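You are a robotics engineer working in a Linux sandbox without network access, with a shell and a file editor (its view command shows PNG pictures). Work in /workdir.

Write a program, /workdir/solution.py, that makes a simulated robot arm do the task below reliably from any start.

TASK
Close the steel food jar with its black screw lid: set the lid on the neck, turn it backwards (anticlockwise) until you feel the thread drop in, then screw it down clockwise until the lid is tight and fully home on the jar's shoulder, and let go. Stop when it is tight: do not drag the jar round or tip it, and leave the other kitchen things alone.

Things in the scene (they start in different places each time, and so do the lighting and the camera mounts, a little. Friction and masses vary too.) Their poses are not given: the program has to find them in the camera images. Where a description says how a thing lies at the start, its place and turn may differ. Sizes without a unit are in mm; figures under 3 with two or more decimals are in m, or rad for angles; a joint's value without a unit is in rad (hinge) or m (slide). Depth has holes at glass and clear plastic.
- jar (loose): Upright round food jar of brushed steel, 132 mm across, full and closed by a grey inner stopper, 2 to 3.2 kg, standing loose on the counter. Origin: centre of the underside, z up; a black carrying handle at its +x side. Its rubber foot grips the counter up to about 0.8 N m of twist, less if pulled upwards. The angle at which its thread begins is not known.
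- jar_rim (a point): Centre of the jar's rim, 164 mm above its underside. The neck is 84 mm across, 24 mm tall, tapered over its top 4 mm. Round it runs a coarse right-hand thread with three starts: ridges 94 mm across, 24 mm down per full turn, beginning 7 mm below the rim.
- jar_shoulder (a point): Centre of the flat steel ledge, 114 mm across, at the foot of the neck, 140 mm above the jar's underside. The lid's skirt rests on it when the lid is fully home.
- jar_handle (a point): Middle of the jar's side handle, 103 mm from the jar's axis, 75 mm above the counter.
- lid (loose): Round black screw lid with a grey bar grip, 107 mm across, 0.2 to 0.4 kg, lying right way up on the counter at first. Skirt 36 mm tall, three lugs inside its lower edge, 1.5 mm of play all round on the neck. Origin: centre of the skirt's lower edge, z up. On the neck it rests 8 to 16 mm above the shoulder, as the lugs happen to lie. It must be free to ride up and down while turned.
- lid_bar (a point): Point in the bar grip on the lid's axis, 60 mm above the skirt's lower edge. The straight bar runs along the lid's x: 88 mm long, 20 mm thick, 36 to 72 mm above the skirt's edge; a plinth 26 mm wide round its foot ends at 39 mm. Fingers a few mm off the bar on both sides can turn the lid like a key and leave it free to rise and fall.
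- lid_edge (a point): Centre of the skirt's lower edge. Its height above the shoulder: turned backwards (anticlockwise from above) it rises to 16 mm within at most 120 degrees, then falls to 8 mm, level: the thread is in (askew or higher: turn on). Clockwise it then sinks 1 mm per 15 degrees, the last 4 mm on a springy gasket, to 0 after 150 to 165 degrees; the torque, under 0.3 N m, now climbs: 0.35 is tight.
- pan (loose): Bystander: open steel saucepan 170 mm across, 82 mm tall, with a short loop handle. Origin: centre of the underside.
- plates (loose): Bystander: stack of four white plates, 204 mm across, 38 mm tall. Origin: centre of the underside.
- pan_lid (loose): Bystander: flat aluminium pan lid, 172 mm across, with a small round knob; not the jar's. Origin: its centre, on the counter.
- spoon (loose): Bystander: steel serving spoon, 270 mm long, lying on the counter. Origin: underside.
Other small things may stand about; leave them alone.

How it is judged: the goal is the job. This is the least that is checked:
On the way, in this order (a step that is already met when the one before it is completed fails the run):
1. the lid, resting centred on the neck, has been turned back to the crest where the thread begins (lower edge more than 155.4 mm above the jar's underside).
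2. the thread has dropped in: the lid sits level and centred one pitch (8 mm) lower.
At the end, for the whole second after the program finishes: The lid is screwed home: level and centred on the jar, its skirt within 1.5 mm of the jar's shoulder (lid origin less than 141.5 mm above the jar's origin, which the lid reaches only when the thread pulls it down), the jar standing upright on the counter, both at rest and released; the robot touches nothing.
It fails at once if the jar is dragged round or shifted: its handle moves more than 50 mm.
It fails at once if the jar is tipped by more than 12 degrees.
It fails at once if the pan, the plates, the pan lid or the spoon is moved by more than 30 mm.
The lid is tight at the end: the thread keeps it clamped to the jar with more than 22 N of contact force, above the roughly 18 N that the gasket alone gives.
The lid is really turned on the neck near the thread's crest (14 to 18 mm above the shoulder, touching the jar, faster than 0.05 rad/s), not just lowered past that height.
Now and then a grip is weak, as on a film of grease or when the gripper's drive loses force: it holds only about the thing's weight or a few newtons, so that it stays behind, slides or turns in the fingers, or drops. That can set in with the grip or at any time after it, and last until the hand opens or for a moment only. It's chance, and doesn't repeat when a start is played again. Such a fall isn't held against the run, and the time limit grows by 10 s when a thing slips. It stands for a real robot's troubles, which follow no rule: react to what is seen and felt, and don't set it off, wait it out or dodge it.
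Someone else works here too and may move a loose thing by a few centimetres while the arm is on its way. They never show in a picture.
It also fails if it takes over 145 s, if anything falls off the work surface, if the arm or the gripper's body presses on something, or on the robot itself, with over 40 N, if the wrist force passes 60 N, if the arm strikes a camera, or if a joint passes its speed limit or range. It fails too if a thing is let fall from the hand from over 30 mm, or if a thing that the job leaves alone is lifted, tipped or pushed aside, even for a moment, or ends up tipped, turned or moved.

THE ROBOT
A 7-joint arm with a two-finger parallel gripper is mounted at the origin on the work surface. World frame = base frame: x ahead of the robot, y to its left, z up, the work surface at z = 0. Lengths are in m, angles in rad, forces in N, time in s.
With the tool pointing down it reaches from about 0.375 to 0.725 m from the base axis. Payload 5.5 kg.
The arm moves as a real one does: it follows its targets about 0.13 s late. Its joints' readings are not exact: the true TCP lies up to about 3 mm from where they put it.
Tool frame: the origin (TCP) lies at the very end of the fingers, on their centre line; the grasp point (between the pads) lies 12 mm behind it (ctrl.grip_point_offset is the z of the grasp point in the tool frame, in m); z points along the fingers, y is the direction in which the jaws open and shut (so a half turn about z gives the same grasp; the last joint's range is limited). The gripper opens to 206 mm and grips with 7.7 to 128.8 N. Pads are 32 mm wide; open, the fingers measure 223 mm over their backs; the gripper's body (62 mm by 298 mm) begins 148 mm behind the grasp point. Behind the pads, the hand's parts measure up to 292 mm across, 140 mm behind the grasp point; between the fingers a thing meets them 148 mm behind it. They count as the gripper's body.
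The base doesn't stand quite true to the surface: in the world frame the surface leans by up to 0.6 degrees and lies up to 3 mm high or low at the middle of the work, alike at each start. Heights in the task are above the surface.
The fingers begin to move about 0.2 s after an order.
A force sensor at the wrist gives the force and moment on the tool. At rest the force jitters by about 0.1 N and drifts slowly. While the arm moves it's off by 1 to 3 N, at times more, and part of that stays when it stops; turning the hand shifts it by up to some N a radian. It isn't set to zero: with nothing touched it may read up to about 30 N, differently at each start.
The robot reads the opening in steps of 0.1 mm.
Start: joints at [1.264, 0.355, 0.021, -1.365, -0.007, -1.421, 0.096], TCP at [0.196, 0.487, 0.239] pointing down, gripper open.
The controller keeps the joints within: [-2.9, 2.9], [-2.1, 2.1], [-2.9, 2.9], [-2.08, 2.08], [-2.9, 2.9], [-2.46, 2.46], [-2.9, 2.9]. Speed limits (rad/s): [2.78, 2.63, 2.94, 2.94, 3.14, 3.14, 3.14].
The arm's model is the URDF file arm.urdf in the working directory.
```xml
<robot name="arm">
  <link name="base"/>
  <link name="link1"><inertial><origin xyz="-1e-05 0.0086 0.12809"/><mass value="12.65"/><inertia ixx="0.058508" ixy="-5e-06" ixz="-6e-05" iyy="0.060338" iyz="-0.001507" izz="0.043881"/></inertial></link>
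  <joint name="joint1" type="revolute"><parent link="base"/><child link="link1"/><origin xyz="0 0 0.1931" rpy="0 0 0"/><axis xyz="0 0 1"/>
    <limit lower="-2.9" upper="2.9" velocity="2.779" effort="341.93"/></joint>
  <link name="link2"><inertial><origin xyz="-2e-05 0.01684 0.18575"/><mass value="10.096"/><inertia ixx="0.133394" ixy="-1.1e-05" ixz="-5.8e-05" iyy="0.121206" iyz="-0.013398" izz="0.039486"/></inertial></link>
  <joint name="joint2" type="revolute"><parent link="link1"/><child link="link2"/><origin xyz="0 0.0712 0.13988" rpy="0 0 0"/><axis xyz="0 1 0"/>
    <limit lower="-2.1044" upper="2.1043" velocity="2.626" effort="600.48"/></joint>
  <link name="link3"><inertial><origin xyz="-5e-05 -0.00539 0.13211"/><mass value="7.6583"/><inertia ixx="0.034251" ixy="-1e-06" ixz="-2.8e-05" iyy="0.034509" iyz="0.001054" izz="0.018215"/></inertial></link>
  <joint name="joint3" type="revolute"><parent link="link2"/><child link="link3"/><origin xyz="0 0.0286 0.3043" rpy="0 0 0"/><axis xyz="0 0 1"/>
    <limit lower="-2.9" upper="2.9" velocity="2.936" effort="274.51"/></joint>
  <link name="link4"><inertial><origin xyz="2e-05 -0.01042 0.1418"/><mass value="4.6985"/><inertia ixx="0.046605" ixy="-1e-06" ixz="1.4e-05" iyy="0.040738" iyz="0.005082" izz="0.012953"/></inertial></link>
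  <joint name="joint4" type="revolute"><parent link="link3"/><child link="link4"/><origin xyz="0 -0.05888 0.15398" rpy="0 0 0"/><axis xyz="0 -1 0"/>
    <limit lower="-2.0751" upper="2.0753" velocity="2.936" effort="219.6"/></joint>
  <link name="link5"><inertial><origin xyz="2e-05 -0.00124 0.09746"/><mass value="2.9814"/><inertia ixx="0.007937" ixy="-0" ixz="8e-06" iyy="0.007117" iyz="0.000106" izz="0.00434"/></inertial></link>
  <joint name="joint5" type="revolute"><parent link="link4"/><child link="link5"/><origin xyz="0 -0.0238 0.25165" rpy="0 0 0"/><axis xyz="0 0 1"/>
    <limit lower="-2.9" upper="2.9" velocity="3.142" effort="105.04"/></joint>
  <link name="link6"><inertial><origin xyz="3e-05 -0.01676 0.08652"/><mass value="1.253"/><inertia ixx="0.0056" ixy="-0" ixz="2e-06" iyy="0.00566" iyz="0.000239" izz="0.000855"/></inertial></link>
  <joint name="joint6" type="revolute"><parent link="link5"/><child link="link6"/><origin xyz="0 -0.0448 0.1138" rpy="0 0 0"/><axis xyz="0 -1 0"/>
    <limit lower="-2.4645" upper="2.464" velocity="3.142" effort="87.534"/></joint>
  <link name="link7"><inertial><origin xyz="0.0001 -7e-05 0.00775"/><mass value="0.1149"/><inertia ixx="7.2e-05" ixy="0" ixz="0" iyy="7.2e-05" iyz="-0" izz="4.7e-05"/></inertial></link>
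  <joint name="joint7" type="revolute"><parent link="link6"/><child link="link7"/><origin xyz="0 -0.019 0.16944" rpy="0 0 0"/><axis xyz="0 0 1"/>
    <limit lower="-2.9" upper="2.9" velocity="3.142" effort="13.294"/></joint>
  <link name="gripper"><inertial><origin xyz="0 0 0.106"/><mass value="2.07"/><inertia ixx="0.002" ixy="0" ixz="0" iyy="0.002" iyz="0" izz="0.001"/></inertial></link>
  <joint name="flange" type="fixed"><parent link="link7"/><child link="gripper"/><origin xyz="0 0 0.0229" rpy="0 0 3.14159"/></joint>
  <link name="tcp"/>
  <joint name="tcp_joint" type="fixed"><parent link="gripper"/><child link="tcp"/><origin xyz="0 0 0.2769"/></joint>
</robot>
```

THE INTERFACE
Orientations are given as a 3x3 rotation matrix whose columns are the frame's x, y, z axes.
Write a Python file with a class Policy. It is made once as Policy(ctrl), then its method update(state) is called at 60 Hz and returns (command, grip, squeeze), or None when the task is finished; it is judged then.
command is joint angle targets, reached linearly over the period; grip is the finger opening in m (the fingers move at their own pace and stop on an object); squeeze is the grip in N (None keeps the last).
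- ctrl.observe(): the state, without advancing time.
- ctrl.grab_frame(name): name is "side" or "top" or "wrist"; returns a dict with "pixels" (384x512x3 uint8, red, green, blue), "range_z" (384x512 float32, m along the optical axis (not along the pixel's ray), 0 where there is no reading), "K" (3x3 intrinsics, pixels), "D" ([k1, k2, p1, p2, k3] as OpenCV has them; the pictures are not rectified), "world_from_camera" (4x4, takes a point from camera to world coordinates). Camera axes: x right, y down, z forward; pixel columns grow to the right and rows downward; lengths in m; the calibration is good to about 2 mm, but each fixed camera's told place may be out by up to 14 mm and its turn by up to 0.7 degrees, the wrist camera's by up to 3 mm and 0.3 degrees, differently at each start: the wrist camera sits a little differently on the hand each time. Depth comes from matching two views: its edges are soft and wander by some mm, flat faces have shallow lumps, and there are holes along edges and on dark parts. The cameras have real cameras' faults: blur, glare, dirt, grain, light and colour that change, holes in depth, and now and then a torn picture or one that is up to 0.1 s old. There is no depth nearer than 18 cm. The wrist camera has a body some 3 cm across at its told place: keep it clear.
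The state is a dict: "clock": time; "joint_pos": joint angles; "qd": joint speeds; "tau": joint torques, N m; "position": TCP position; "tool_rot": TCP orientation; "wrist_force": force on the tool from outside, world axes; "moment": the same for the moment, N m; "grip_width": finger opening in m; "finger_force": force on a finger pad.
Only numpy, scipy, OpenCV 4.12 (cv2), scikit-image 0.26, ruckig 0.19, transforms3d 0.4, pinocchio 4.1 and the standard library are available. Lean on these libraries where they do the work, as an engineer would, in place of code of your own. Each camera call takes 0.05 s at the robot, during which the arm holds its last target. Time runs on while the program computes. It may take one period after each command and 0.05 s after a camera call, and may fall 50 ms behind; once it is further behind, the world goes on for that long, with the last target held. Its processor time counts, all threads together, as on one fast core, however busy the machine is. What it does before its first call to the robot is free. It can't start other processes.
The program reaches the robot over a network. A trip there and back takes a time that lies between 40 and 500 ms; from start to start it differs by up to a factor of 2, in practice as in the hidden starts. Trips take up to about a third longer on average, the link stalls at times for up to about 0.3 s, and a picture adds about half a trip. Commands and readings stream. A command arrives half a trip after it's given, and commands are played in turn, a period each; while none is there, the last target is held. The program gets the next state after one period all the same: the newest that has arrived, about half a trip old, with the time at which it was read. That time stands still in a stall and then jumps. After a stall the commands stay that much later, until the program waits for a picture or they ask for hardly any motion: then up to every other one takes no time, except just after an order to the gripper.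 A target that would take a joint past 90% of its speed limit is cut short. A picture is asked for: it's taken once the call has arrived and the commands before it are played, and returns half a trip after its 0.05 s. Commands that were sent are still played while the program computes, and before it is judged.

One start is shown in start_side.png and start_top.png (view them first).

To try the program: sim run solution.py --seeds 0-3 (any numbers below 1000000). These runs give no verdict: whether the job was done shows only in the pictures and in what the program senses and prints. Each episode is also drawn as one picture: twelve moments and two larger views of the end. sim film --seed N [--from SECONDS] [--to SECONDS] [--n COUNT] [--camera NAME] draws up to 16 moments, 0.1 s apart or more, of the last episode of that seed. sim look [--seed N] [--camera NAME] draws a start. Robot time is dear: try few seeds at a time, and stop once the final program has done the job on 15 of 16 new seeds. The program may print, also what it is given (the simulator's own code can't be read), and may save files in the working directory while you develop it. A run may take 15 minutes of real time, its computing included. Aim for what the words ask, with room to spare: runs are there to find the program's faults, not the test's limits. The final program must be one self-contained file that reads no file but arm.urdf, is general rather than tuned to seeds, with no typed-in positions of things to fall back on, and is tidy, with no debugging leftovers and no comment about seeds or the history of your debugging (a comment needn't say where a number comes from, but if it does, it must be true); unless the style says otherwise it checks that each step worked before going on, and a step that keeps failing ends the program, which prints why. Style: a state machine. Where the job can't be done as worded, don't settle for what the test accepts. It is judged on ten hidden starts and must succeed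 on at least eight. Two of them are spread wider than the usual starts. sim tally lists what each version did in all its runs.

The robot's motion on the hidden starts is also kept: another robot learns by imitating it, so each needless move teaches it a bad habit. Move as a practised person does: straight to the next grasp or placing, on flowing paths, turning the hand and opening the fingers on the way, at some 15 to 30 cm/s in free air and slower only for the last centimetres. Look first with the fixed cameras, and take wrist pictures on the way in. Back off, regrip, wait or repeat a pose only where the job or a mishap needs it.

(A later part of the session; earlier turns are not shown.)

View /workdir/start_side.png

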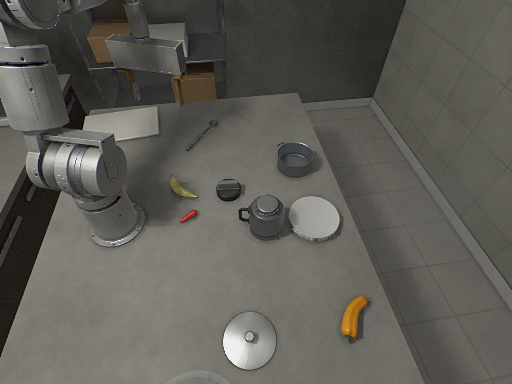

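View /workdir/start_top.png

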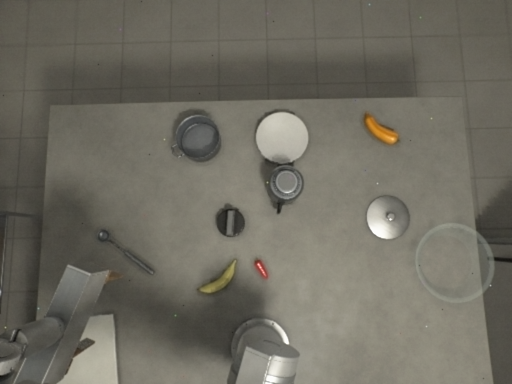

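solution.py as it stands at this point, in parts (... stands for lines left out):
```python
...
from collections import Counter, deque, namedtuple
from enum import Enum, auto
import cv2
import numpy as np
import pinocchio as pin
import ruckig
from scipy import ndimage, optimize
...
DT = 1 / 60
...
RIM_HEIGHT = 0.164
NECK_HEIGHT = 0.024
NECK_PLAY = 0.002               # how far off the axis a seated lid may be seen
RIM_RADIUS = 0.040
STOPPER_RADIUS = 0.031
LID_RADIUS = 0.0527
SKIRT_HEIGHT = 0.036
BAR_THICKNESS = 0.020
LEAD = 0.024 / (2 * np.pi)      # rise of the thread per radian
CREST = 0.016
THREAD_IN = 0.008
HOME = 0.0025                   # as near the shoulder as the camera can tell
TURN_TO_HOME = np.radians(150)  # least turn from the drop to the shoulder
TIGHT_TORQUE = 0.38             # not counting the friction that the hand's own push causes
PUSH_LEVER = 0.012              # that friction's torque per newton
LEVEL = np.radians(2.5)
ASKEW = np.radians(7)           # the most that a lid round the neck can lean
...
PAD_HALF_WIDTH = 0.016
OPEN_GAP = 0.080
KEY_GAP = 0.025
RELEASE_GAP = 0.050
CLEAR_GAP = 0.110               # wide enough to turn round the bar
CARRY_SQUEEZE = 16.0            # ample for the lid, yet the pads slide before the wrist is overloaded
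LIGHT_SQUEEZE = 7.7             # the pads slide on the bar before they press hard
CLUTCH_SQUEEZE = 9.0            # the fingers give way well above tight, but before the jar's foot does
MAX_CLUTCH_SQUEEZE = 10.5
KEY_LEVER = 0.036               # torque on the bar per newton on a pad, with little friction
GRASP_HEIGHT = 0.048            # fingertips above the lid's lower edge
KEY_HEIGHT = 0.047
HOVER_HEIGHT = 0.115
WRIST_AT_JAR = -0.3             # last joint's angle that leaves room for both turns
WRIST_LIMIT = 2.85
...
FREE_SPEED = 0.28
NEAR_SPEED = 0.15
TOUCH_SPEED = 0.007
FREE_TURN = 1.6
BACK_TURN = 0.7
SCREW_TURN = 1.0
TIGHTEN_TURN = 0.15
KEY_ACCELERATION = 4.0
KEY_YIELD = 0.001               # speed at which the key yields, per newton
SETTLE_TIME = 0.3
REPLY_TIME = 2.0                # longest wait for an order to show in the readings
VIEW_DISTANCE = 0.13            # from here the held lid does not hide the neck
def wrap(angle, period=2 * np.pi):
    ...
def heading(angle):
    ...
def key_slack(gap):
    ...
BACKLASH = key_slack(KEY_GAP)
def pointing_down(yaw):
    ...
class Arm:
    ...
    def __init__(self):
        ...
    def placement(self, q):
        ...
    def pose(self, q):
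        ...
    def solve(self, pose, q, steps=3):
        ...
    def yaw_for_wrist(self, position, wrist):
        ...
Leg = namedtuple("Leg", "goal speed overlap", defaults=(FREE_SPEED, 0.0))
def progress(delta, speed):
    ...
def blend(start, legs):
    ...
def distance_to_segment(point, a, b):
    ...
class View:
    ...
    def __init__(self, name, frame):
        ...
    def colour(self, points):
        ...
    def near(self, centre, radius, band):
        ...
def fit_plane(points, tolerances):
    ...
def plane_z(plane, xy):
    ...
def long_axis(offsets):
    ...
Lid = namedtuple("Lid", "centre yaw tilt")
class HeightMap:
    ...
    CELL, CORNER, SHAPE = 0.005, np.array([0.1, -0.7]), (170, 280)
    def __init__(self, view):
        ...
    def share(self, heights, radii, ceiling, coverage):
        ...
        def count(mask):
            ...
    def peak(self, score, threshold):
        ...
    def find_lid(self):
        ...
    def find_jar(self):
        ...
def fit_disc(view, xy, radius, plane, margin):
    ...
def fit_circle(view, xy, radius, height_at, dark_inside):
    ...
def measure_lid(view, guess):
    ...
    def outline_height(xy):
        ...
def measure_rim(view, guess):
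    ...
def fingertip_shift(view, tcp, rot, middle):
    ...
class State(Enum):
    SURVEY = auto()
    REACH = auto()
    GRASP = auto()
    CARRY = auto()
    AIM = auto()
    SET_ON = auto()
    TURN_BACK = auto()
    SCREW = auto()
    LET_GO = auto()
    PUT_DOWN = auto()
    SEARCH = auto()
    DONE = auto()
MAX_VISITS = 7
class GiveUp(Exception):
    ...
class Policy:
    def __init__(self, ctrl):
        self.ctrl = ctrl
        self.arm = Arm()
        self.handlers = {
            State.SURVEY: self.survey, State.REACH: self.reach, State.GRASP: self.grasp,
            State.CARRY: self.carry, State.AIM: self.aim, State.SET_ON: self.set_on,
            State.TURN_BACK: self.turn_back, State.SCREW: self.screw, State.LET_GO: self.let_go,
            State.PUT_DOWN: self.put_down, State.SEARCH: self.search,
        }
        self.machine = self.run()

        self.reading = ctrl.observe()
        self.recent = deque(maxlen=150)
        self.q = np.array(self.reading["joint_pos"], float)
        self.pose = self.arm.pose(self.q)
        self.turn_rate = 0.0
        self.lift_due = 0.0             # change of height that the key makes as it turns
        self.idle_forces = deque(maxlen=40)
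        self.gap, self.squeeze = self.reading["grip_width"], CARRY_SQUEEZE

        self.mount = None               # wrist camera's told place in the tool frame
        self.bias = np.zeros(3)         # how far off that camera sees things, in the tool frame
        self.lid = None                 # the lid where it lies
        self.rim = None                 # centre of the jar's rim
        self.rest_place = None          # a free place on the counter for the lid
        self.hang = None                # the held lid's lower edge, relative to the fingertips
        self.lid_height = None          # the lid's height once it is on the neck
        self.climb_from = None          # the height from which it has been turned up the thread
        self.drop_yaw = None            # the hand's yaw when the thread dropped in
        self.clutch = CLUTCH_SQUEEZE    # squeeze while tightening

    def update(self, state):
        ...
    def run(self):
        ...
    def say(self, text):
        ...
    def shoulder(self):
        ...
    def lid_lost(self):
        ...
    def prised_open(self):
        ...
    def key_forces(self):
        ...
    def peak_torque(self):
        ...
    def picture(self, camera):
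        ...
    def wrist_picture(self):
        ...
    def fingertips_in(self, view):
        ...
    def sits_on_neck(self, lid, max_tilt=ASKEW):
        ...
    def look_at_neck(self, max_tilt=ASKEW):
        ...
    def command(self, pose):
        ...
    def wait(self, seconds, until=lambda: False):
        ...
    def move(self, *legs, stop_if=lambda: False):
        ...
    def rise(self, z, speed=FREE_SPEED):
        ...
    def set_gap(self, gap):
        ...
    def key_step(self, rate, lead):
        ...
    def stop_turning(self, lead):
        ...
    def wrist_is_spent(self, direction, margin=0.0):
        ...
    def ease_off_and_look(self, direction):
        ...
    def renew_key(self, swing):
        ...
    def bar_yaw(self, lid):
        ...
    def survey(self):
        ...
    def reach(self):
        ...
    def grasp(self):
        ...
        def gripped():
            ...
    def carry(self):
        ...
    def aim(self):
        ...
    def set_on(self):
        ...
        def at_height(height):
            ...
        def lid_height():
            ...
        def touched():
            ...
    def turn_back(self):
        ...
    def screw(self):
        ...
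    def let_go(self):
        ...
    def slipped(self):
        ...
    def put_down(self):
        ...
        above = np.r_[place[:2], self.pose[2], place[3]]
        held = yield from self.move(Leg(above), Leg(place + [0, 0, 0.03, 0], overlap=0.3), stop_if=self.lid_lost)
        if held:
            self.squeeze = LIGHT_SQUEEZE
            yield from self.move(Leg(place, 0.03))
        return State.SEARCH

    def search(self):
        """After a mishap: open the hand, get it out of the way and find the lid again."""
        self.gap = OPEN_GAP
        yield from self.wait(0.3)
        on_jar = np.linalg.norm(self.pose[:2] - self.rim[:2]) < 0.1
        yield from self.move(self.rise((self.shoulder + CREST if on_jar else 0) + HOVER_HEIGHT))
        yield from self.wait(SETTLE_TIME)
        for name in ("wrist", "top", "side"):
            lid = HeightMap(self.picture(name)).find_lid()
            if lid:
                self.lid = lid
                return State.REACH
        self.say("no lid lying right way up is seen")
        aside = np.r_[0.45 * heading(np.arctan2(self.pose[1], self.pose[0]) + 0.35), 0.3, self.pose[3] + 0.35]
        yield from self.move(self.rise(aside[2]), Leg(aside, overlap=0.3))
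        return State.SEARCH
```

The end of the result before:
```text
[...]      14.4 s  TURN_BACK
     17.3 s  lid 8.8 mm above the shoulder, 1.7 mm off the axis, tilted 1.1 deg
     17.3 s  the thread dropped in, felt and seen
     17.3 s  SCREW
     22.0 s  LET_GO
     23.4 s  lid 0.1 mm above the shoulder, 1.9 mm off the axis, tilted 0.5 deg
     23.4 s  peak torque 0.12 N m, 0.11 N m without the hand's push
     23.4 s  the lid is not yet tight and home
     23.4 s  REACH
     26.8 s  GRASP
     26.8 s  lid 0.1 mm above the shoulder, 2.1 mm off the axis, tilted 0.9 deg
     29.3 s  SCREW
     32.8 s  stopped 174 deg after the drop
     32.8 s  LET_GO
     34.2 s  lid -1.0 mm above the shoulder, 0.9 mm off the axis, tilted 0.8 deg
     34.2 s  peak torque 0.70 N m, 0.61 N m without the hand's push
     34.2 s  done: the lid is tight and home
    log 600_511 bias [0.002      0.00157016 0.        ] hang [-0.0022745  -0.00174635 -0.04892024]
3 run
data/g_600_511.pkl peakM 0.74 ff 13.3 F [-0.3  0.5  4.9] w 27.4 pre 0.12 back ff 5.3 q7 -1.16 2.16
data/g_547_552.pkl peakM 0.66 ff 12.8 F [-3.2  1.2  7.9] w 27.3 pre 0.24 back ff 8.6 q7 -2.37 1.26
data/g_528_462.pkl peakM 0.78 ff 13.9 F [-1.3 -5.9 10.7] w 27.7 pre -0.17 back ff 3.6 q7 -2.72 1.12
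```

```bash
cd /workdir; python - <<'E'
s=open('solution.py').read()
i=s.index('    def search(self)')
s=s[:i]+'''    def search(self):
        """After a mishap: open the hand, lift it clear and find the lid again, if need be from further aside."""
        self.gap = OPEN_GAP
        yield from self.wait(0.3)
        on_jar = np.linalg.norm(self.pose[:2] - self.rim[:2]) < 0.1
        yield from self.move(self.rise((self.shoulder + CREST if on_jar else 0) + HOVER_HEIGHT))
        azimuth = np.arctan2(self.pose[1], self.pose[0])
        for swing in (0.0, 0.5, -0.5):
            if swing:
                aside = np.r_[0.45 * heading(azimuth + swing), 0.3, azimuth + swing]
                yield from self.move(self.rise(aside[2]), Leg(aside, overlap=0.3))
            yield from self.wait(SETTLE_TIME)
            for name in ("wrist", "top", "side"):
                lid = HeightMap(self.picture(name)).find_lid()
                if lid:
                    self.lid = lid
                    return State.REACH
        raise GiveUp("no lid lying right way up is seen")
'''
def rep(a,b,n=1):
    global s
    assert s.count(a)==n,a
    s=s.replace(a,b)
rep('''        self.recent = deque(maxlen=150)
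''','''        self.recent = deque(maxlen=150)         # the last readings
        self.idle_forces = deque(maxlen=40)     # the wrist force while the key is all but unloaded
''')
rep("        self.idle_forces = deque(maxlen=40)\n","")
open('solution.py','w').write(s)
E
awk 'length>120' solution.py; python -m pyflakes solution.py 2>/dev/null; sed -n '1,90p' solution.py; sed -n '/^class Policy/,$p' solution.py
```

```text
"""Close a screw-top food jar: pick up the lid, set it on the neck, find the thread and screw it tight.

The tool always points down, so a pose is (x, y, z, yaw) of the fingertips. Each state of the
machine is a generator that yields once per control period and returns the next state.
"""
from collections import Counter, deque, namedtuple
from enum import Enum, auto

import cv2
import numpy as np
import pinocchio as pin
import ruckig
from scipy import ndimage, optimize

cv2.setNumThreads(1)

DT = 1 / 60

# Jar and lid. Heights of the lid are those of its lower edge above the jar's shoulder.
RIM_HEIGHT = 0.164
NECK_HEIGHT = 0.024
NECK_PLAY = 0.002               # how far off the axis a seated lid may be seen
RIM_RADIUS = 0.040
STOPPER_RADIUS = 0.031
LID_RADIUS = 0.0527
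SKIRT_HEIGHT = 0.036
BAR_THICKNESS = 0.020
LEAD = 0.024 / (2 * np.pi)      # rise of the thread per radian
CREST = 0.016
THREAD_IN = 0.008
HOME = 0.0025                   # as near the shoulder as the camera can tell
TURN_TO_HOME = np.radians(150)  # least turn from the drop to the shoulder
TIGHT_TORQUE = 0.38             # not counting the friction that the hand's own push causes
PUSH_LEVER = 0.012              # that friction's torque per newton
LEVEL = np.radians(2.5)
ASKEW = np.radians(7)           # the most that a lid round the neck can lean

# Hand.
PAD_HALF_WIDTH = 0.016
OPEN_GAP = 0.080
KEY_GAP = 0.025
RELEASE_GAP = 0.050
CLEAR_GAP = 0.110               # wide enough to turn round the bar
CARRY_SQUEEZE = 16.0            # ample for the lid, yet the pads slide before the wrist is overloaded
LIGHT_SQUEEZE = 7.7             # the pads slide on the bar before they press hard
CLUTCH_SQUEEZE = 9.0            # the fingers give way well above tight, but before the jar's foot does
MAX_CLUTCH_SQUEEZE = 10.5
KEY_LEVER = 0.036               # torque on the bar per newton on a pad, with little friction
GRASP_HEIGHT = 0.048            # fingertips above the lid's lower edge
KEY_HEIGHT = 0.047
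HOVER_HEIGHT = 0.115
WRIST_AT_JAR = -0.3             # last joint's angle that leaves room for both turns
WRIST_LIMIT = 2.85

# Motion.
FREE_SPEED = 0.28
NEAR_SPEED = 0.15
TOUCH_SPEED = 0.007
FREE_TURN = 1.6
BACK_TURN = 0.7
SCREW_TURN = 1.0
TIGHTEN_TURN = 0.15
KEY_ACCELERATION = 4.0
KEY_YIELD = 0.001               # speed at which the key yields, per newton
SETTLE_TIME = 0.3
REPLY_TIME = 2.0                # longest wait for an order to show in the readings
VIEW_DISTANCE = 0.13            # from here the held lid does not hide the neck


def wrap(angle, period=2 * np.pi):
    return (angle + period / 2) % period - period / 2


def heading(angle):
    return np.array([np.cos(angle), np.sin(angle)])


def key_slack(gap):
    """How far the hand turns from the middle until pads `gap` apart meet the bar."""
    return np.arccos(BAR_THICKNESS / np.hypot(gap, 2 * PAD_HALF_WIDTH)) - np.arctan2(2 * PAD_HALF_WIDTH, gap)


BACKLASH = key_slack(KEY_GAP)


def pointing_down(yaw):
    c, s = heading(yaw)
    return np.array([[c, s, 0], [s, -c, 0], [0, 0, -1.0]])


class Policy:
    def __init__(self, ctrl):
        self.ctrl = ctrl
        self.arm = Arm()
        self.handlers = {
            State.SURVEY: self.survey, State.REACH: self.reach, State.GRASP: self.grasp,
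            State.CARRY: self.carry, State.AIM: self.aim, State.SET_ON: self.set_on,
            State.TURN_BACK: self.turn_back, State.SCREW: self.screw, State.LET_GO: self.let_go,
            State.PUT_DOWN: self.put_down, State.SEARCH: self.search,
        }
        self.machine = self.run()

        self.reading = ctrl.observe()
        self.recent = deque(maxlen=150)         # the last readings
        self.idle_forces = deque(maxlen=40)     # the wrist force while the key is all but unloaded
        self.q = np.array(self.reading["joint_pos"], float)
        self.pose = self.arm.pose(self.q)
        self.turn_rate = 0.0
        self.lift_due = 0.0             # change of height that the key makes as it turns
        self.gap, self.squeeze = self.reading["grip_width"], CARRY_SQUEEZE

        self.mount = None               # wrist camera's told place in the tool frame
        self.bias = np.zeros(3)         # how far off that camera sees things, in the tool frame
        self.lid = None                 # the lid where it lies
        self.rim = None                 # centre of the jar's rim
        self.rest_place = None          # a free place on the counter for the lid
        self.hang = None                # the held lid's lower edge, relative to the fingertips
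        self.lid_height = None          # the lid's height once it is on the neck
        self.climb_from = None          # the height from which it has been turned up the thread
        self.drop_yaw = None            # the hand's yaw when the thread dropped in
        self.clutch = CLUTCH_SQUEEZE    # squeeze while tightening

    def update(self, state):
        self.reading = state
        self.recent.append(state)
        try:
            next(self.machine)
        except StopIteration:
            return None
        return self.q, self.gap, self.squeeze

    def run(self):
        state, visits = State.SURVEY, Counter()
        try:
            while state is not State.DONE:
                visits[state] += 1
                if visits[state] > MAX_VISITS:
                    raise GiveUp(f"{state.name} keeps failing")
                self.say(state.name)
                state = yield from self.handlers[state]()
            self.say("done: the lid is tight and home")
        except GiveUp as reason:
            self.say(f"giving up: {reason}")

    def say(self, text):
        print(f"{self.reading['clock']:5.1f} s  {text}")

    # -------------------------------------------------------------- senses

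    @property
    def shoulder(self):
        return self.rim[2] - NECK_HEIGHT

    def lid_lost(self):
        return self.reading["grip_width"] < BAR_THICKNESS - 0.005

    def prised_open(self):
        """How far the bar has forced the key apart."""
        return self.reading["grip_width"] - KEY_GAP

    def key_forces(self):
        """Force on the key across the bar and upwards, each bounded by what the pads' load can account for."""
        if not self.idle_forces:
            return 0.0, 0.0
        force = self.reading["wrist_force"] - np.median(self.idle_forces, axis=0)
        bound = self.reading["finger_force"] * np.array([2, 3])
        return np.clip([force @ self.reading["tool_rot"][:, 1], force[2]], -bound, bound)

    def peak_torque(self):
        """The greatest recent torque on the bar against the zero read after letting go: in all, and net of the push."""
        wrenches = np.array([np.r_[r["wrist_force"], r["moment"][2]] for r in self.recent])
        free = np.array([r["finger_force"] < 0.1 and r["grip_width"] > KEY_GAP + 0.01 for r in self.recent])
        wrenches = ndimage.median_filter(wrenches - np.median(wrenches[free][-20:], axis=0), (5, 1))
        push = np.hypot(wrenches[:, 0], wrenches[:, 1]) + np.maximum(wrenches[:, 2], 0)
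        return wrenches[:, 3].max(), (wrenches[:, 3] - PUSH_LEVER * push).max()

    def picture(self, camera):
        return View(camera, self.ctrl.grab_frame(camera))

    def wrist_picture(self):
        yield from self.wait(SETTLE_TIME)
        return self.picture("wrist")

    def fingertips_in(self, view):
        """Where the fingertips were when a wrist picture was taken."""
        return view.eye - view.rot @ self.mount

    def sits_on_neck(self, lid, max_tilt=ASKEW):
        """Whether the lid, as the wrist camera saw it, is down round the neck.

        If so, its height is noted, and the jar's axis is drawn towards it: little while the play explains the offset.
        """
        offset = (lid.centre - pointing_down(self.pose[3]) @ self.bias - self.rim)[:2]
        off_centre = np.linalg.norm(offset)
        height = lid.centre[2] - self.shoulder
        if off_centre > 0.045:
            return False
        self.say(f"lid {1000 * height:.1f} mm above the shoulder, {1000 * off_centre:.1f} mm off the axis, "
                 f"tilted {np.degrees(lid.tilt):.1f} deg")
        if not (-0.005 < height < CREST + 0.004 and lid.tilt < max_tilt):
            return False
        self.rim[:2] += offset * max(1 - NECK_PLAY / max(off_centre, NECK_PLAY), 0.25)
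        self.lid_height = height
        return True

    def look_at_neck(self, max_tilt=ASKEW):
        """The lid if it is seen to sit round the neck under the hand, else None."""
        for _ in range(2):
            view = yield from self.wrist_picture()
            lid = measure_lid(view, np.r_[self.rim[:2], self.shoulder + THREAD_IN])
            if lid and self.sits_on_neck(lid, max_tilt):
                return lid
        return None

    # -------------------------------------------------------------- moves

    def command(self, pose):
        self.pose = pose
        self.q = self.arm.solve(pose, self.q)

    def wait(self, seconds, until=lambda: False):
        """Hold still; returns whether `until` came true in time."""
        for _ in range(round(seconds / DT)):
            if until():
                return True
            yield
        return False

    def move(self, *legs, stop_if=lambda: False):
        """Follow the legs. If `stop_if` comes true, brake along the path and return False."""
        poses = blend(self.pose, legs)
        index, pace, braking = 0.0, 1.0, False
        while pace > 0:
            braking = braking or stop_if()
            pace -= braking * DT / 0.15
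            before = int(index)
            if before >= len(poses) - 1:
                self.command(poses[-1])
                yield
                break
            self.command(poses[before] + (index - before) * (poses[before + 1] - poses[before]))
            index += pace
            yield
        return not braking

    def rise(self, z, speed=FREE_SPEED):
        """A leg straight up to at least `z`."""
        return Leg(np.r_[self.pose[:2], max(self.pose[2], z), self.pose[3]], speed)

    def set_gap(self, gap):
        self.gap = gap
        if not (yield from self.wait(REPLY_TIME, lambda: abs(self.reading["grip_width"] - gap) < 0.002)):
            self.say(f"the fingers stay at {1000 * self.reading['grip_width']:.0f} mm, not {1000 * gap:.0f} mm")
            if self.reading["grip_width"] < gap:
                raise GiveUp("the fingers do not open")

    def key_step(self, rate, lead):
        """One period of turning about the jar's axis, climbing `lead` per radian.

        If one finger alone pushes the bar, the hand is off the axis: the axis yields to that side force.
        """
        if self.reading["finger_force"] < 1.0:
            self.idle_forces.append(self.reading["wrist_force"])
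        side, _ = self.key_forces()
        excess = np.clip(side, -3.5, 3.5) - np.clip(side, -1.0, 1.0)
        self.rim[:2] += self.reading["tool_rot"][:2, 1] * excess * KEY_YIELD * DT
        self.turn_rate += np.clip(rate - self.turn_rate, -KEY_ACCELERATION * DT, KEY_ACCELERATION * DT)
        turn = self.turn_rate * DT
        centring = np.clip((self.rim[:2] - self.pose[:2]) * 8, -0.015, 0.015) * DT
        lift = np.clip(self.lift_due * 10, -0.03, 0.03) * DT
        self.lift_due -= lift
        self.command(self.pose + np.r_[centring, lift + lead * turn, turn])

    def stop_turning(self, lead):
        while self.turn_rate != 0:
            self.key_step(0, lead)
            yield

    def wrist_is_spent(self, direction, margin=0.0):
        """Whether turning on (+1 anticlockwise) would take the last joint to its limit."""
        return -direction * self.q[6] + self.turn_rate ** 2 / (2 * KEY_ACCELERATION) + margin > WRIST_LIMIT

    def ease_off_and_look(self, direction):
        """After a turn (+1 anticlockwise), take the pads off the bar so that the lid settles, and look at it."""
        yield from self.move(Leg(self.pose - [0, 0, 0, direction * key_slack(self.reading["grip_width"])]))
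        return (yield from self.look_at_neck())

    def renew_key(self, swing):
        """Let go of the bar, turn the hand by `swing` and close the key again."""
        self.say("taking the bar again: " + ("the wrist is at its limit" if abs(swing) > 2 else "the fingers give way"))
        self.squeeze = LIGHT_SQUEEZE
        yield from self.set_gap(CLEAR_GAP)
        yield from self.move(Leg(self.pose + [0, 0, 0, swing]))
        yield from self.set_gap(KEY_GAP)

    def bar_yaw(self, lid):
        """Of the two yaws that fit the bar, the one nearer the middle of the wrist's range."""
        middle = np.arctan2(lid.centre[1], lid.centre[0]) - WRIST_AT_JAR / 2
        return middle + wrap(lid.yaw - middle, np.pi)

    # -------------------------------------------------------------- states

    def survey(self):
        """Find the lid and the jar with the fixed cameras."""
        for name in ("top", "side"):
            scene = HeightMap(self.picture(name))
            self.lid = self.lid or scene.find_lid()
            self.rim = scene.find_jar() if self.rim is None else self.rim
            if self.lid and self.rim is not None:
                camera = self.picture("wrist")
                self.mount = camera.rot.T @ (camera.eye - self.reading["position"])
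                return State.REACH
            yield
        self.say("the lid is not seen" if self.lid is None else "the jar is not seen")
        return State.SURVEY

    def reach(self):
        """Go over the lid and measure it with the wrist camera."""
        if not 0.33 < np.linalg.norm(self.lid.centre[:2]) < 0.77:
            raise GiveUp("the lid is out of reach")
        self.gap = OPEN_GAP
        hover = np.r_[self.lid.centre + [0, 0, HOVER_HEIGHT], self.bar_yaw(self.lid)]
        over_jar = max(self.rim[2] + 0.05, hover[2])
        if distance_to_segment(self.rim[:2], self.pose[:2], hover[:2]) < 0.15:
            yield from self.move(self.rise(over_jar), Leg(np.r_[hover[:2], over_jar, hover[3]], overlap=0.3),
                                 Leg(hover, overlap=0.55))
        else:
            yield from self.move(Leg(hover))
        for _ in range(2):
            view = yield from self.wrist_picture()
            scene = HeightMap(view)
            rough = scene.find_lid()
            lid = rough and measure_lid(view, rough.centre)
            if lid:
                if self.rest_place is None:
                    self.rim[2] = plane_z(scene.counter, self.rim[:2]) + RIM_HEIGHT
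                shift = np.linalg.norm(lid.centre - self.lid.centre)
                self.lid = lid
                return State.GRASP if shift < 0.06 else State.REACH
        self.say("the lid is not under the hand")
        return State.SEARCH

    def grasp(self):
        """Go down round the bar and close on it; only to a key if the lid already sits on the neck."""
        on_neck = self.sits_on_neck(self.lid)
        yaw = self.pose[3] + wrap(self.lid.yaw - self.pose[3], np.pi)
        centre = self.lid.centre - pointing_down(self.pose[3]) @ self.bias
        free = self.reading["wrist_force"][2]
        arrived = yield from self.move(Leg(np.r_[centre[:2], self.pose[2], yaw], NEAR_SPEED),
                                       Leg(np.r_[centre + [0, 0, GRASP_HEIGHT], yaw], NEAR_SPEED, overlap=0.45),
                                       stop_if=lambda: self.reading["wrist_force"][2] - free > 12)
        if not arrived:
            self.say("the fingers met something on the way down")
            return State.SEARCH
        if on_neck:
            self.squeeze, self.climb_from = LIGHT_SQUEEZE, self.lid_height
            yield from self.set_gap(KEY_GAP)
            if self.lid_height > THREAD_IN / 2 or self.lid.tilt > LEVEL:
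                return State.TURN_BACK
            self.rim[:2] = centre[:2]
            self.drop_yaw = self.pose[3] + BACKLASH + TURN_TO_HOME
            return State.SCREW

        def gripped():
            return (abs(self.reading["grip_width"] - BAR_THICKNESS) < 0.002
                    and self.reading["finger_force"] > CARRY_SQUEEZE / 2)

        for _ in range(2):
            self.gap, self.squeeze = 0.0, CARRY_SQUEEZE
            yield from self.wait(REPLY_TIME, lambda: gripped() or self.lid_lost())
            if gripped():
                self.rest_place = self.pose.copy() if self.rest_place is None else self.rest_place
                self.hang = np.array([0, 0, -GRASP_HEIGHT])
                return State.CARRY
            self.say(f"no firm grip: {1000 * self.reading['grip_width']:.0f} mm, {self.reading['finger_force']:.0f} N")
            if self.lid_lost():
                break
            yield from self.set_gap(OPEN_GAP)
        return State.SEARCH

    def carry(self):
        """Bring the lid up beside the jar, to where the wrist camera sees both it and the neck."""
        self.squeeze = CARRY_SQUEEZE
        z = self.rim[2] + 0.017 - self.hang[2]
        yaw = self.arm.yaw_for_wrist(np.r_[self.rim[:2], z], WRIST_AT_JAR)
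        places = self.rim[:2] - VIEW_DISTANCE * heading(yaw + np.linspace(-1.35, 1.35, 28)).T
        beyond_reach = np.maximum(np.abs(np.hypot(*places.T) - 0.5) - 0.2, 0)
        place = places[np.argmin(np.hypot(*(places - self.pose[:2]).T) + 100 * beyond_reach)]
        cramped = (distance_to_segment(self.rim[:2], self.pose[:2], place) < VIEW_DISTANCE + 0.01
                   and np.linalg.norm(self.rim[:2] - self.pose[:2]) < 0.19)
        arrived = yield from self.move(self.rise(z), Leg(np.r_[place, z, yaw], overlap=0.25 if cramped else 0.55),
                                       stop_if=self.lid_lost)
        return State.AIM if arrived else self.slipped()

    def aim(self):
        """Measure the neck and the held lid in one picture, so that the camera's own error cancels.

        That error is found too, for turning about the true axis later: a level lid is centred between the fingers.
        """
        rot = pointing_down(self.pose[3])
        for _ in range(2):
            view = yield from self.wrist_picture()
            tcp = self.fingertips_in(view)
            lid = measure_lid(view, tcp + self.hang)
            rim, confirmed = HeightMap(view).find_jar(), False
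            if rim is not None:
                rim, confirmed = measure_rim(view, rim)
                ahead, aside, _ = (rim - tcp) @ rot
                if not confirmed and (ahead < -0.01 or np.hypot(ahead, aside) < VIEW_DISTANCE - 0.02):
                    self.say("the neck is partly hidden")
                    self.rim = rim
                    return State.CARRY
            if lid and confirmed:
                break
        if lid is None or lid.tilt > np.radians(5):
            yield
            if self.lid_lost():
                return self.slipped()
            self.say("the lid has turned in the fingers")
            return State.PUT_DOWN
        if rim is None:
            self.say("the jar is not where it was")
            for name in ("top", "side"):
                rim = HeightMap(self.picture(name)).find_jar()
                if rim is not None:
                    self.rim[:2] = rim[:2]
                    break
            return State.CARRY
        if lid.tilt < np.radians(1.7):
            middle = (lid.centre - tcp) @ rot[:, 1]
            self.bias = np.array([fingertip_shift(view, tcp, rot, middle), middle, 0])
        self.rim, self.hang = rim - rot @ self.bias, lid.centre - rot @ self.bias - tcp
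        return State.SET_ON

    def set_on(self):
        """Lower the lid over the neck until it rests on the thread, and loosen the fingers to a key."""
        def at_height(height):
            return np.r_[np.r_[self.rim[:2], self.shoulder + height] - self.hang, self.pose[3]]

        def lid_height():
            return self.reading["position"][2] + self.hang[2] - self.shoulder

        forces = deque(maxlen=40)

        def touched():
            if self.pose[2] < at_height(NECK_HEIGHT + 0.003)[2] and lid_height() < NECK_HEIGHT + 0.025:
                self.squeeze = LIGHT_SQUEEZE
            forces.append(self.reading["wrist_force"][2])
            near = lid_height() < NECK_HEIGHT + 0.002
            return self.lid_lost() or forces[-1] - np.median(forces) > (3 if near else 10)

        above = at_height(NECK_HEIGHT + 0.014)
        legs = [self.rise(above[2])] if self.pose[2] < above[2] - 0.004 else []
        yield from self.move(*legs, Leg(above, overlap=0.1), Leg(at_height(NECK_HEIGHT + 0.004), 0.05, overlap=0.3),
                             Leg(at_height(THREAD_IN - 0.001), TOUCH_SPEED, overlap=0.25), stop_if=touched)
        if self.lid_lost():
            return self.slipped()
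        if lid_height() > CREST + 0.004 and not (yield from self.look_at_neck(LEVEL)):
            self.say("the lid came down on the rim")
            return State.CARRY
        self.gap = KEY_GAP
        yield from self.wait(0.2)
        if not (yield from self.look_at_neck()):
            self.say("the lid does not sit round the neck")
            return State.SEARCH
        self.climb_from = self.lid_height
        return State.TURN_BACK

    def turn_back(self):
        """Turn anticlockwise until the lugs fall off the thread's crest.

        The hand climbs with the thread, faster if the pads bind on the bar. Their load vanishes for a
        moment when the lid drops; a picture then confirms that it is one pitch lower and level.
        """
        self.squeeze = LIGHT_SQUEEZE
        start_height = self.lid_height
        key_z = self.shoulder + start_height + KEY_HEIGHT
        if self.pose[2] > key_z + 0.002:
            yield from self.move(Leg(np.r_[self.rim[:2], key_z - 0.003, self.pose[3]], 0.05))
        self.lift_due = max(key_z - self.pose[2], 0.0)
        highest = self.shoulder + CREST + KEY_HEIGHT + 0.006
        start_yaw = self.pose[3]
        last_yaw = start_yaw + BACKLASH + max(CREST - start_height, 0) / LEAD + 0.7
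        loads, clock, felt = deque(maxlen=14), None, False
        while not (felt or self.pose[3] > last_yaw or self.wrist_is_spent(+1) or self.prised_open() > 0.006):
            load = self.reading["finger_force"]
            if self.reading["clock"] != clock and self.prised_open() > -0.002:
                clock = self.reading["clock"]
                loads.append(load)
            usual = np.median(loads) if len(loads) == loads.maxlen else 0.0
            felt = usual > 0.3 and load < 0.1 + 0.08 * usual
            self.key_step(BACK_TURN, LEAD * min(1.1 + 0.2 * usual, 1.8) * (self.pose[2] < highest))
            yield
        felt_yaw = self.pose[3] + self.q[6] - self.reading["joint_pos"][6]
        weak = self.prised_open() > 0.006
        yield from self.stop_turning(LEAD)
        spent = self.wrist_is_spent(+1, margin=0.1)

        lid = yield from self.ease_off_and_look(+1)
        if lid is None:
            self.say("the lid has come off the neck")
            return State.SEARCH
        dropped = self.lid_height < start_height + LEAD * (self.pose[3] - start_yaw) - 0.004
        climbed = felt or self.climb_from < CREST - 0.002
        if dropped and climbed and self.lid_height < CREST - 0.003 and lid.tilt < LEVEL:
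            self.say("the thread dropped in, " + ("felt and seen" if felt else "seen"))
            seen_yaw = self.pose[3] + BACKLASH - (self.lid_height - THREAD_IN) / LEAD
            self.drop_yaw = felt_yaw if felt and felt_yaw > seen_yaw - 0.5 else seen_yaw + 0.35
            return State.SCREW
        self.say("the thread is not in yet")
        self.climb_from = min(self.climb_from, self.lid_height)
        if spent or weak:
            yield from self.renew_key(-np.pi * spent)
        return State.TURN_BACK

    def screw(self):
        """Turn clockwise, following the lid down, until the torque says tight.

        The torque climbs faster than the link can answer, so the last stretch is slow and the lightly
        squeezing fingers act as a clutch that slips between tight and the grip of the jar's foot. The wrist
        sensor's zero wanders as the hand turns; it is followed with the help of the pad force, which has no offset.
        """
        lowest = self.shoulder + KEY_HEIGHT - 0.001
        zeros, torques, binding = deque(), deque([0.0], maxlen=4), 0.0
        self.squeeze, clutch_slips = self.clutch, False
        while min(torques) < TIGHT_TORQUE and not clutch_slips:
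            turned = self.drop_yaw - self.pose[3] - 2 * BACKLASH
            if turned > TURN_TO_HOME + 1.3:
                self.say("the lid turns on without getting tight")
                break
            if self.wrist_is_spent(-1) or self.prised_open() > 0.007:
                half_turn = np.pi * self.wrist_is_spent(-1)
                yield from self.stop_turning(0)
                yield from self.wait(REPLY_TIME, lambda: abs(self.reading["joint_pos"][6] - self.q[6]) < 0.03)
                yield from self.renew_key(half_turn + key_slack(self.reading["grip_width"]))
                self.drop_yaw += half_turn
                return State.SCREW
            load, moment = self.reading["finger_force"], self.reading["moment"][2]
            side, press = self.key_forces()
            zeros.append((self.reading["joint_pos"][6], moment - KEY_LEVER * load))
            while zeros[0][0] < zeros[-1][0] - 0.25:
                zeros.popleft()
            loaded = turned > 0.5 and load > 5.5
            torque = moment - np.median([zero for _, zero in zeros]) - PUSH_LEVER * (abs(side) + max(press, 0))
            torques.append(torque if loaded else 0.0)
            binding = binding + DT if loaded and turned < TURN_TO_HOME - 1.0 else 0.0
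            if binding > 0.4:
                self.say("the lid binds too early: it may be cross-threaded")
                yield from self.stop_turning(0)
                return State.TURN_BACK if (yield from self.ease_off_and_look(-1)) else State.SEARCH
            clutch_slips = loaded and turned > TURN_TO_HOME and self.prised_open() > (0.001 if abs(side) < 3 else 0.003)
            if press < -3 and self.pose[2] > lowest - 0.003:
                self.lift_due += (press + 3) * KEY_YIELD * DT
            rate = np.clip(TIGHTEN_TURN + 2.5 * (TURN_TO_HOME - turned), TIGHTEN_TURN, SCREW_TURN)
            self.key_step(-TIGHTEN_TURN if loaded else -rate, LEAD * (self.pose[2] > lowest and press < 8))
            yield
        yield from self.stop_turning(0)
        self.say(f"stopped {np.degrees(turned):.0f} deg after the drop")
        return State.LET_GO

    def let_go(self):
        """Open, rise clear of the bar, and check that the lid is home and was turned tight."""
        self.gap = RELEASE_GAP
        yield from self.wait(0.25)
        yield from self.move(self.rise(self.shoulder + HOVER_HEIGHT, NEAR_SPEED))
        yield from self.set_gap(RELEASE_GAP)
        lid = yield from self.look_at_neck()
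        if lid is None:
            self.say("the lid is not on the neck")
            return State.SEARCH
        peak, net = self.peak_torque()
        self.say(f"peak torque {peak:.2f} N m, {net:.2f} N m without the hand's push")
        if self.lid_height < HOME and lid.tilt < LEVEL and net > TIGHT_TORQUE:
            return State.DONE
        self.say("the lid is not yet tight and home")
        if self.clutch >= MAX_CLUTCH_SQUEEZE:
            raise GiveUp("the lid does not get tight")
        self.lid, self.clutch = lid, self.clutch + 0.5
        return State.GRASP if abs(self.bar_yaw(lid) - self.pose[3]) < np.pi / 2 else State.REACH

    def slipped(self):
        self.say("the lid slipped out of the hand")
        return State.SEARCH

    def put_down(self):
        """Stand the lid back on the counter so that it can be grasped afresh."""
        place = self.rest_place
        above = np.r_[place[:2], self.pose[2], place[3]]
        held = yield from self.move(Leg(above), Leg(place + [0, 0, 0.03, 0], overlap=0.3), stop_if=self.lid_lost)
        if held:
            self.squeeze = LIGHT_SQUEEZE
            yield from self.move(Leg(place, 0.03))
        return State.SEARCH

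    def search(self):
        """After a mishap: open the hand, lift it clear and find the lid again, if need be from further aside."""
        self.gap = OPEN_GAP
        yield from self.wait(0.3)
        on_jar = np.linalg.norm(self.pose[:2] - self.rim[:2]) < 0.1
        yield from self.move(self.rise((self.shoulder + CREST if on_jar else 0) + HOVER_HEIGHT))
        azimuth = np.arctan2(self.pose[1], self.pose[0])
        for swing in (0.0, 0.5, -0.5):
            if swing:
                aside = np.r_[0.45 * heading(azimuth + swing), 0.3, azimuth + swing]
                yield from self.move(self.rise(aside[2]), Leg(aside, overlap=0.3))
            yield from self.wait(SETTLE_TIME)
            for name in ("wrist", "top", "side"):
                lid = HeightMap(self.picture(name)).find_lid()
                if lid:
                    self.lid = lid
                    return State.REACH
        raise GiveUp("no lid lying right way up is seen")
```

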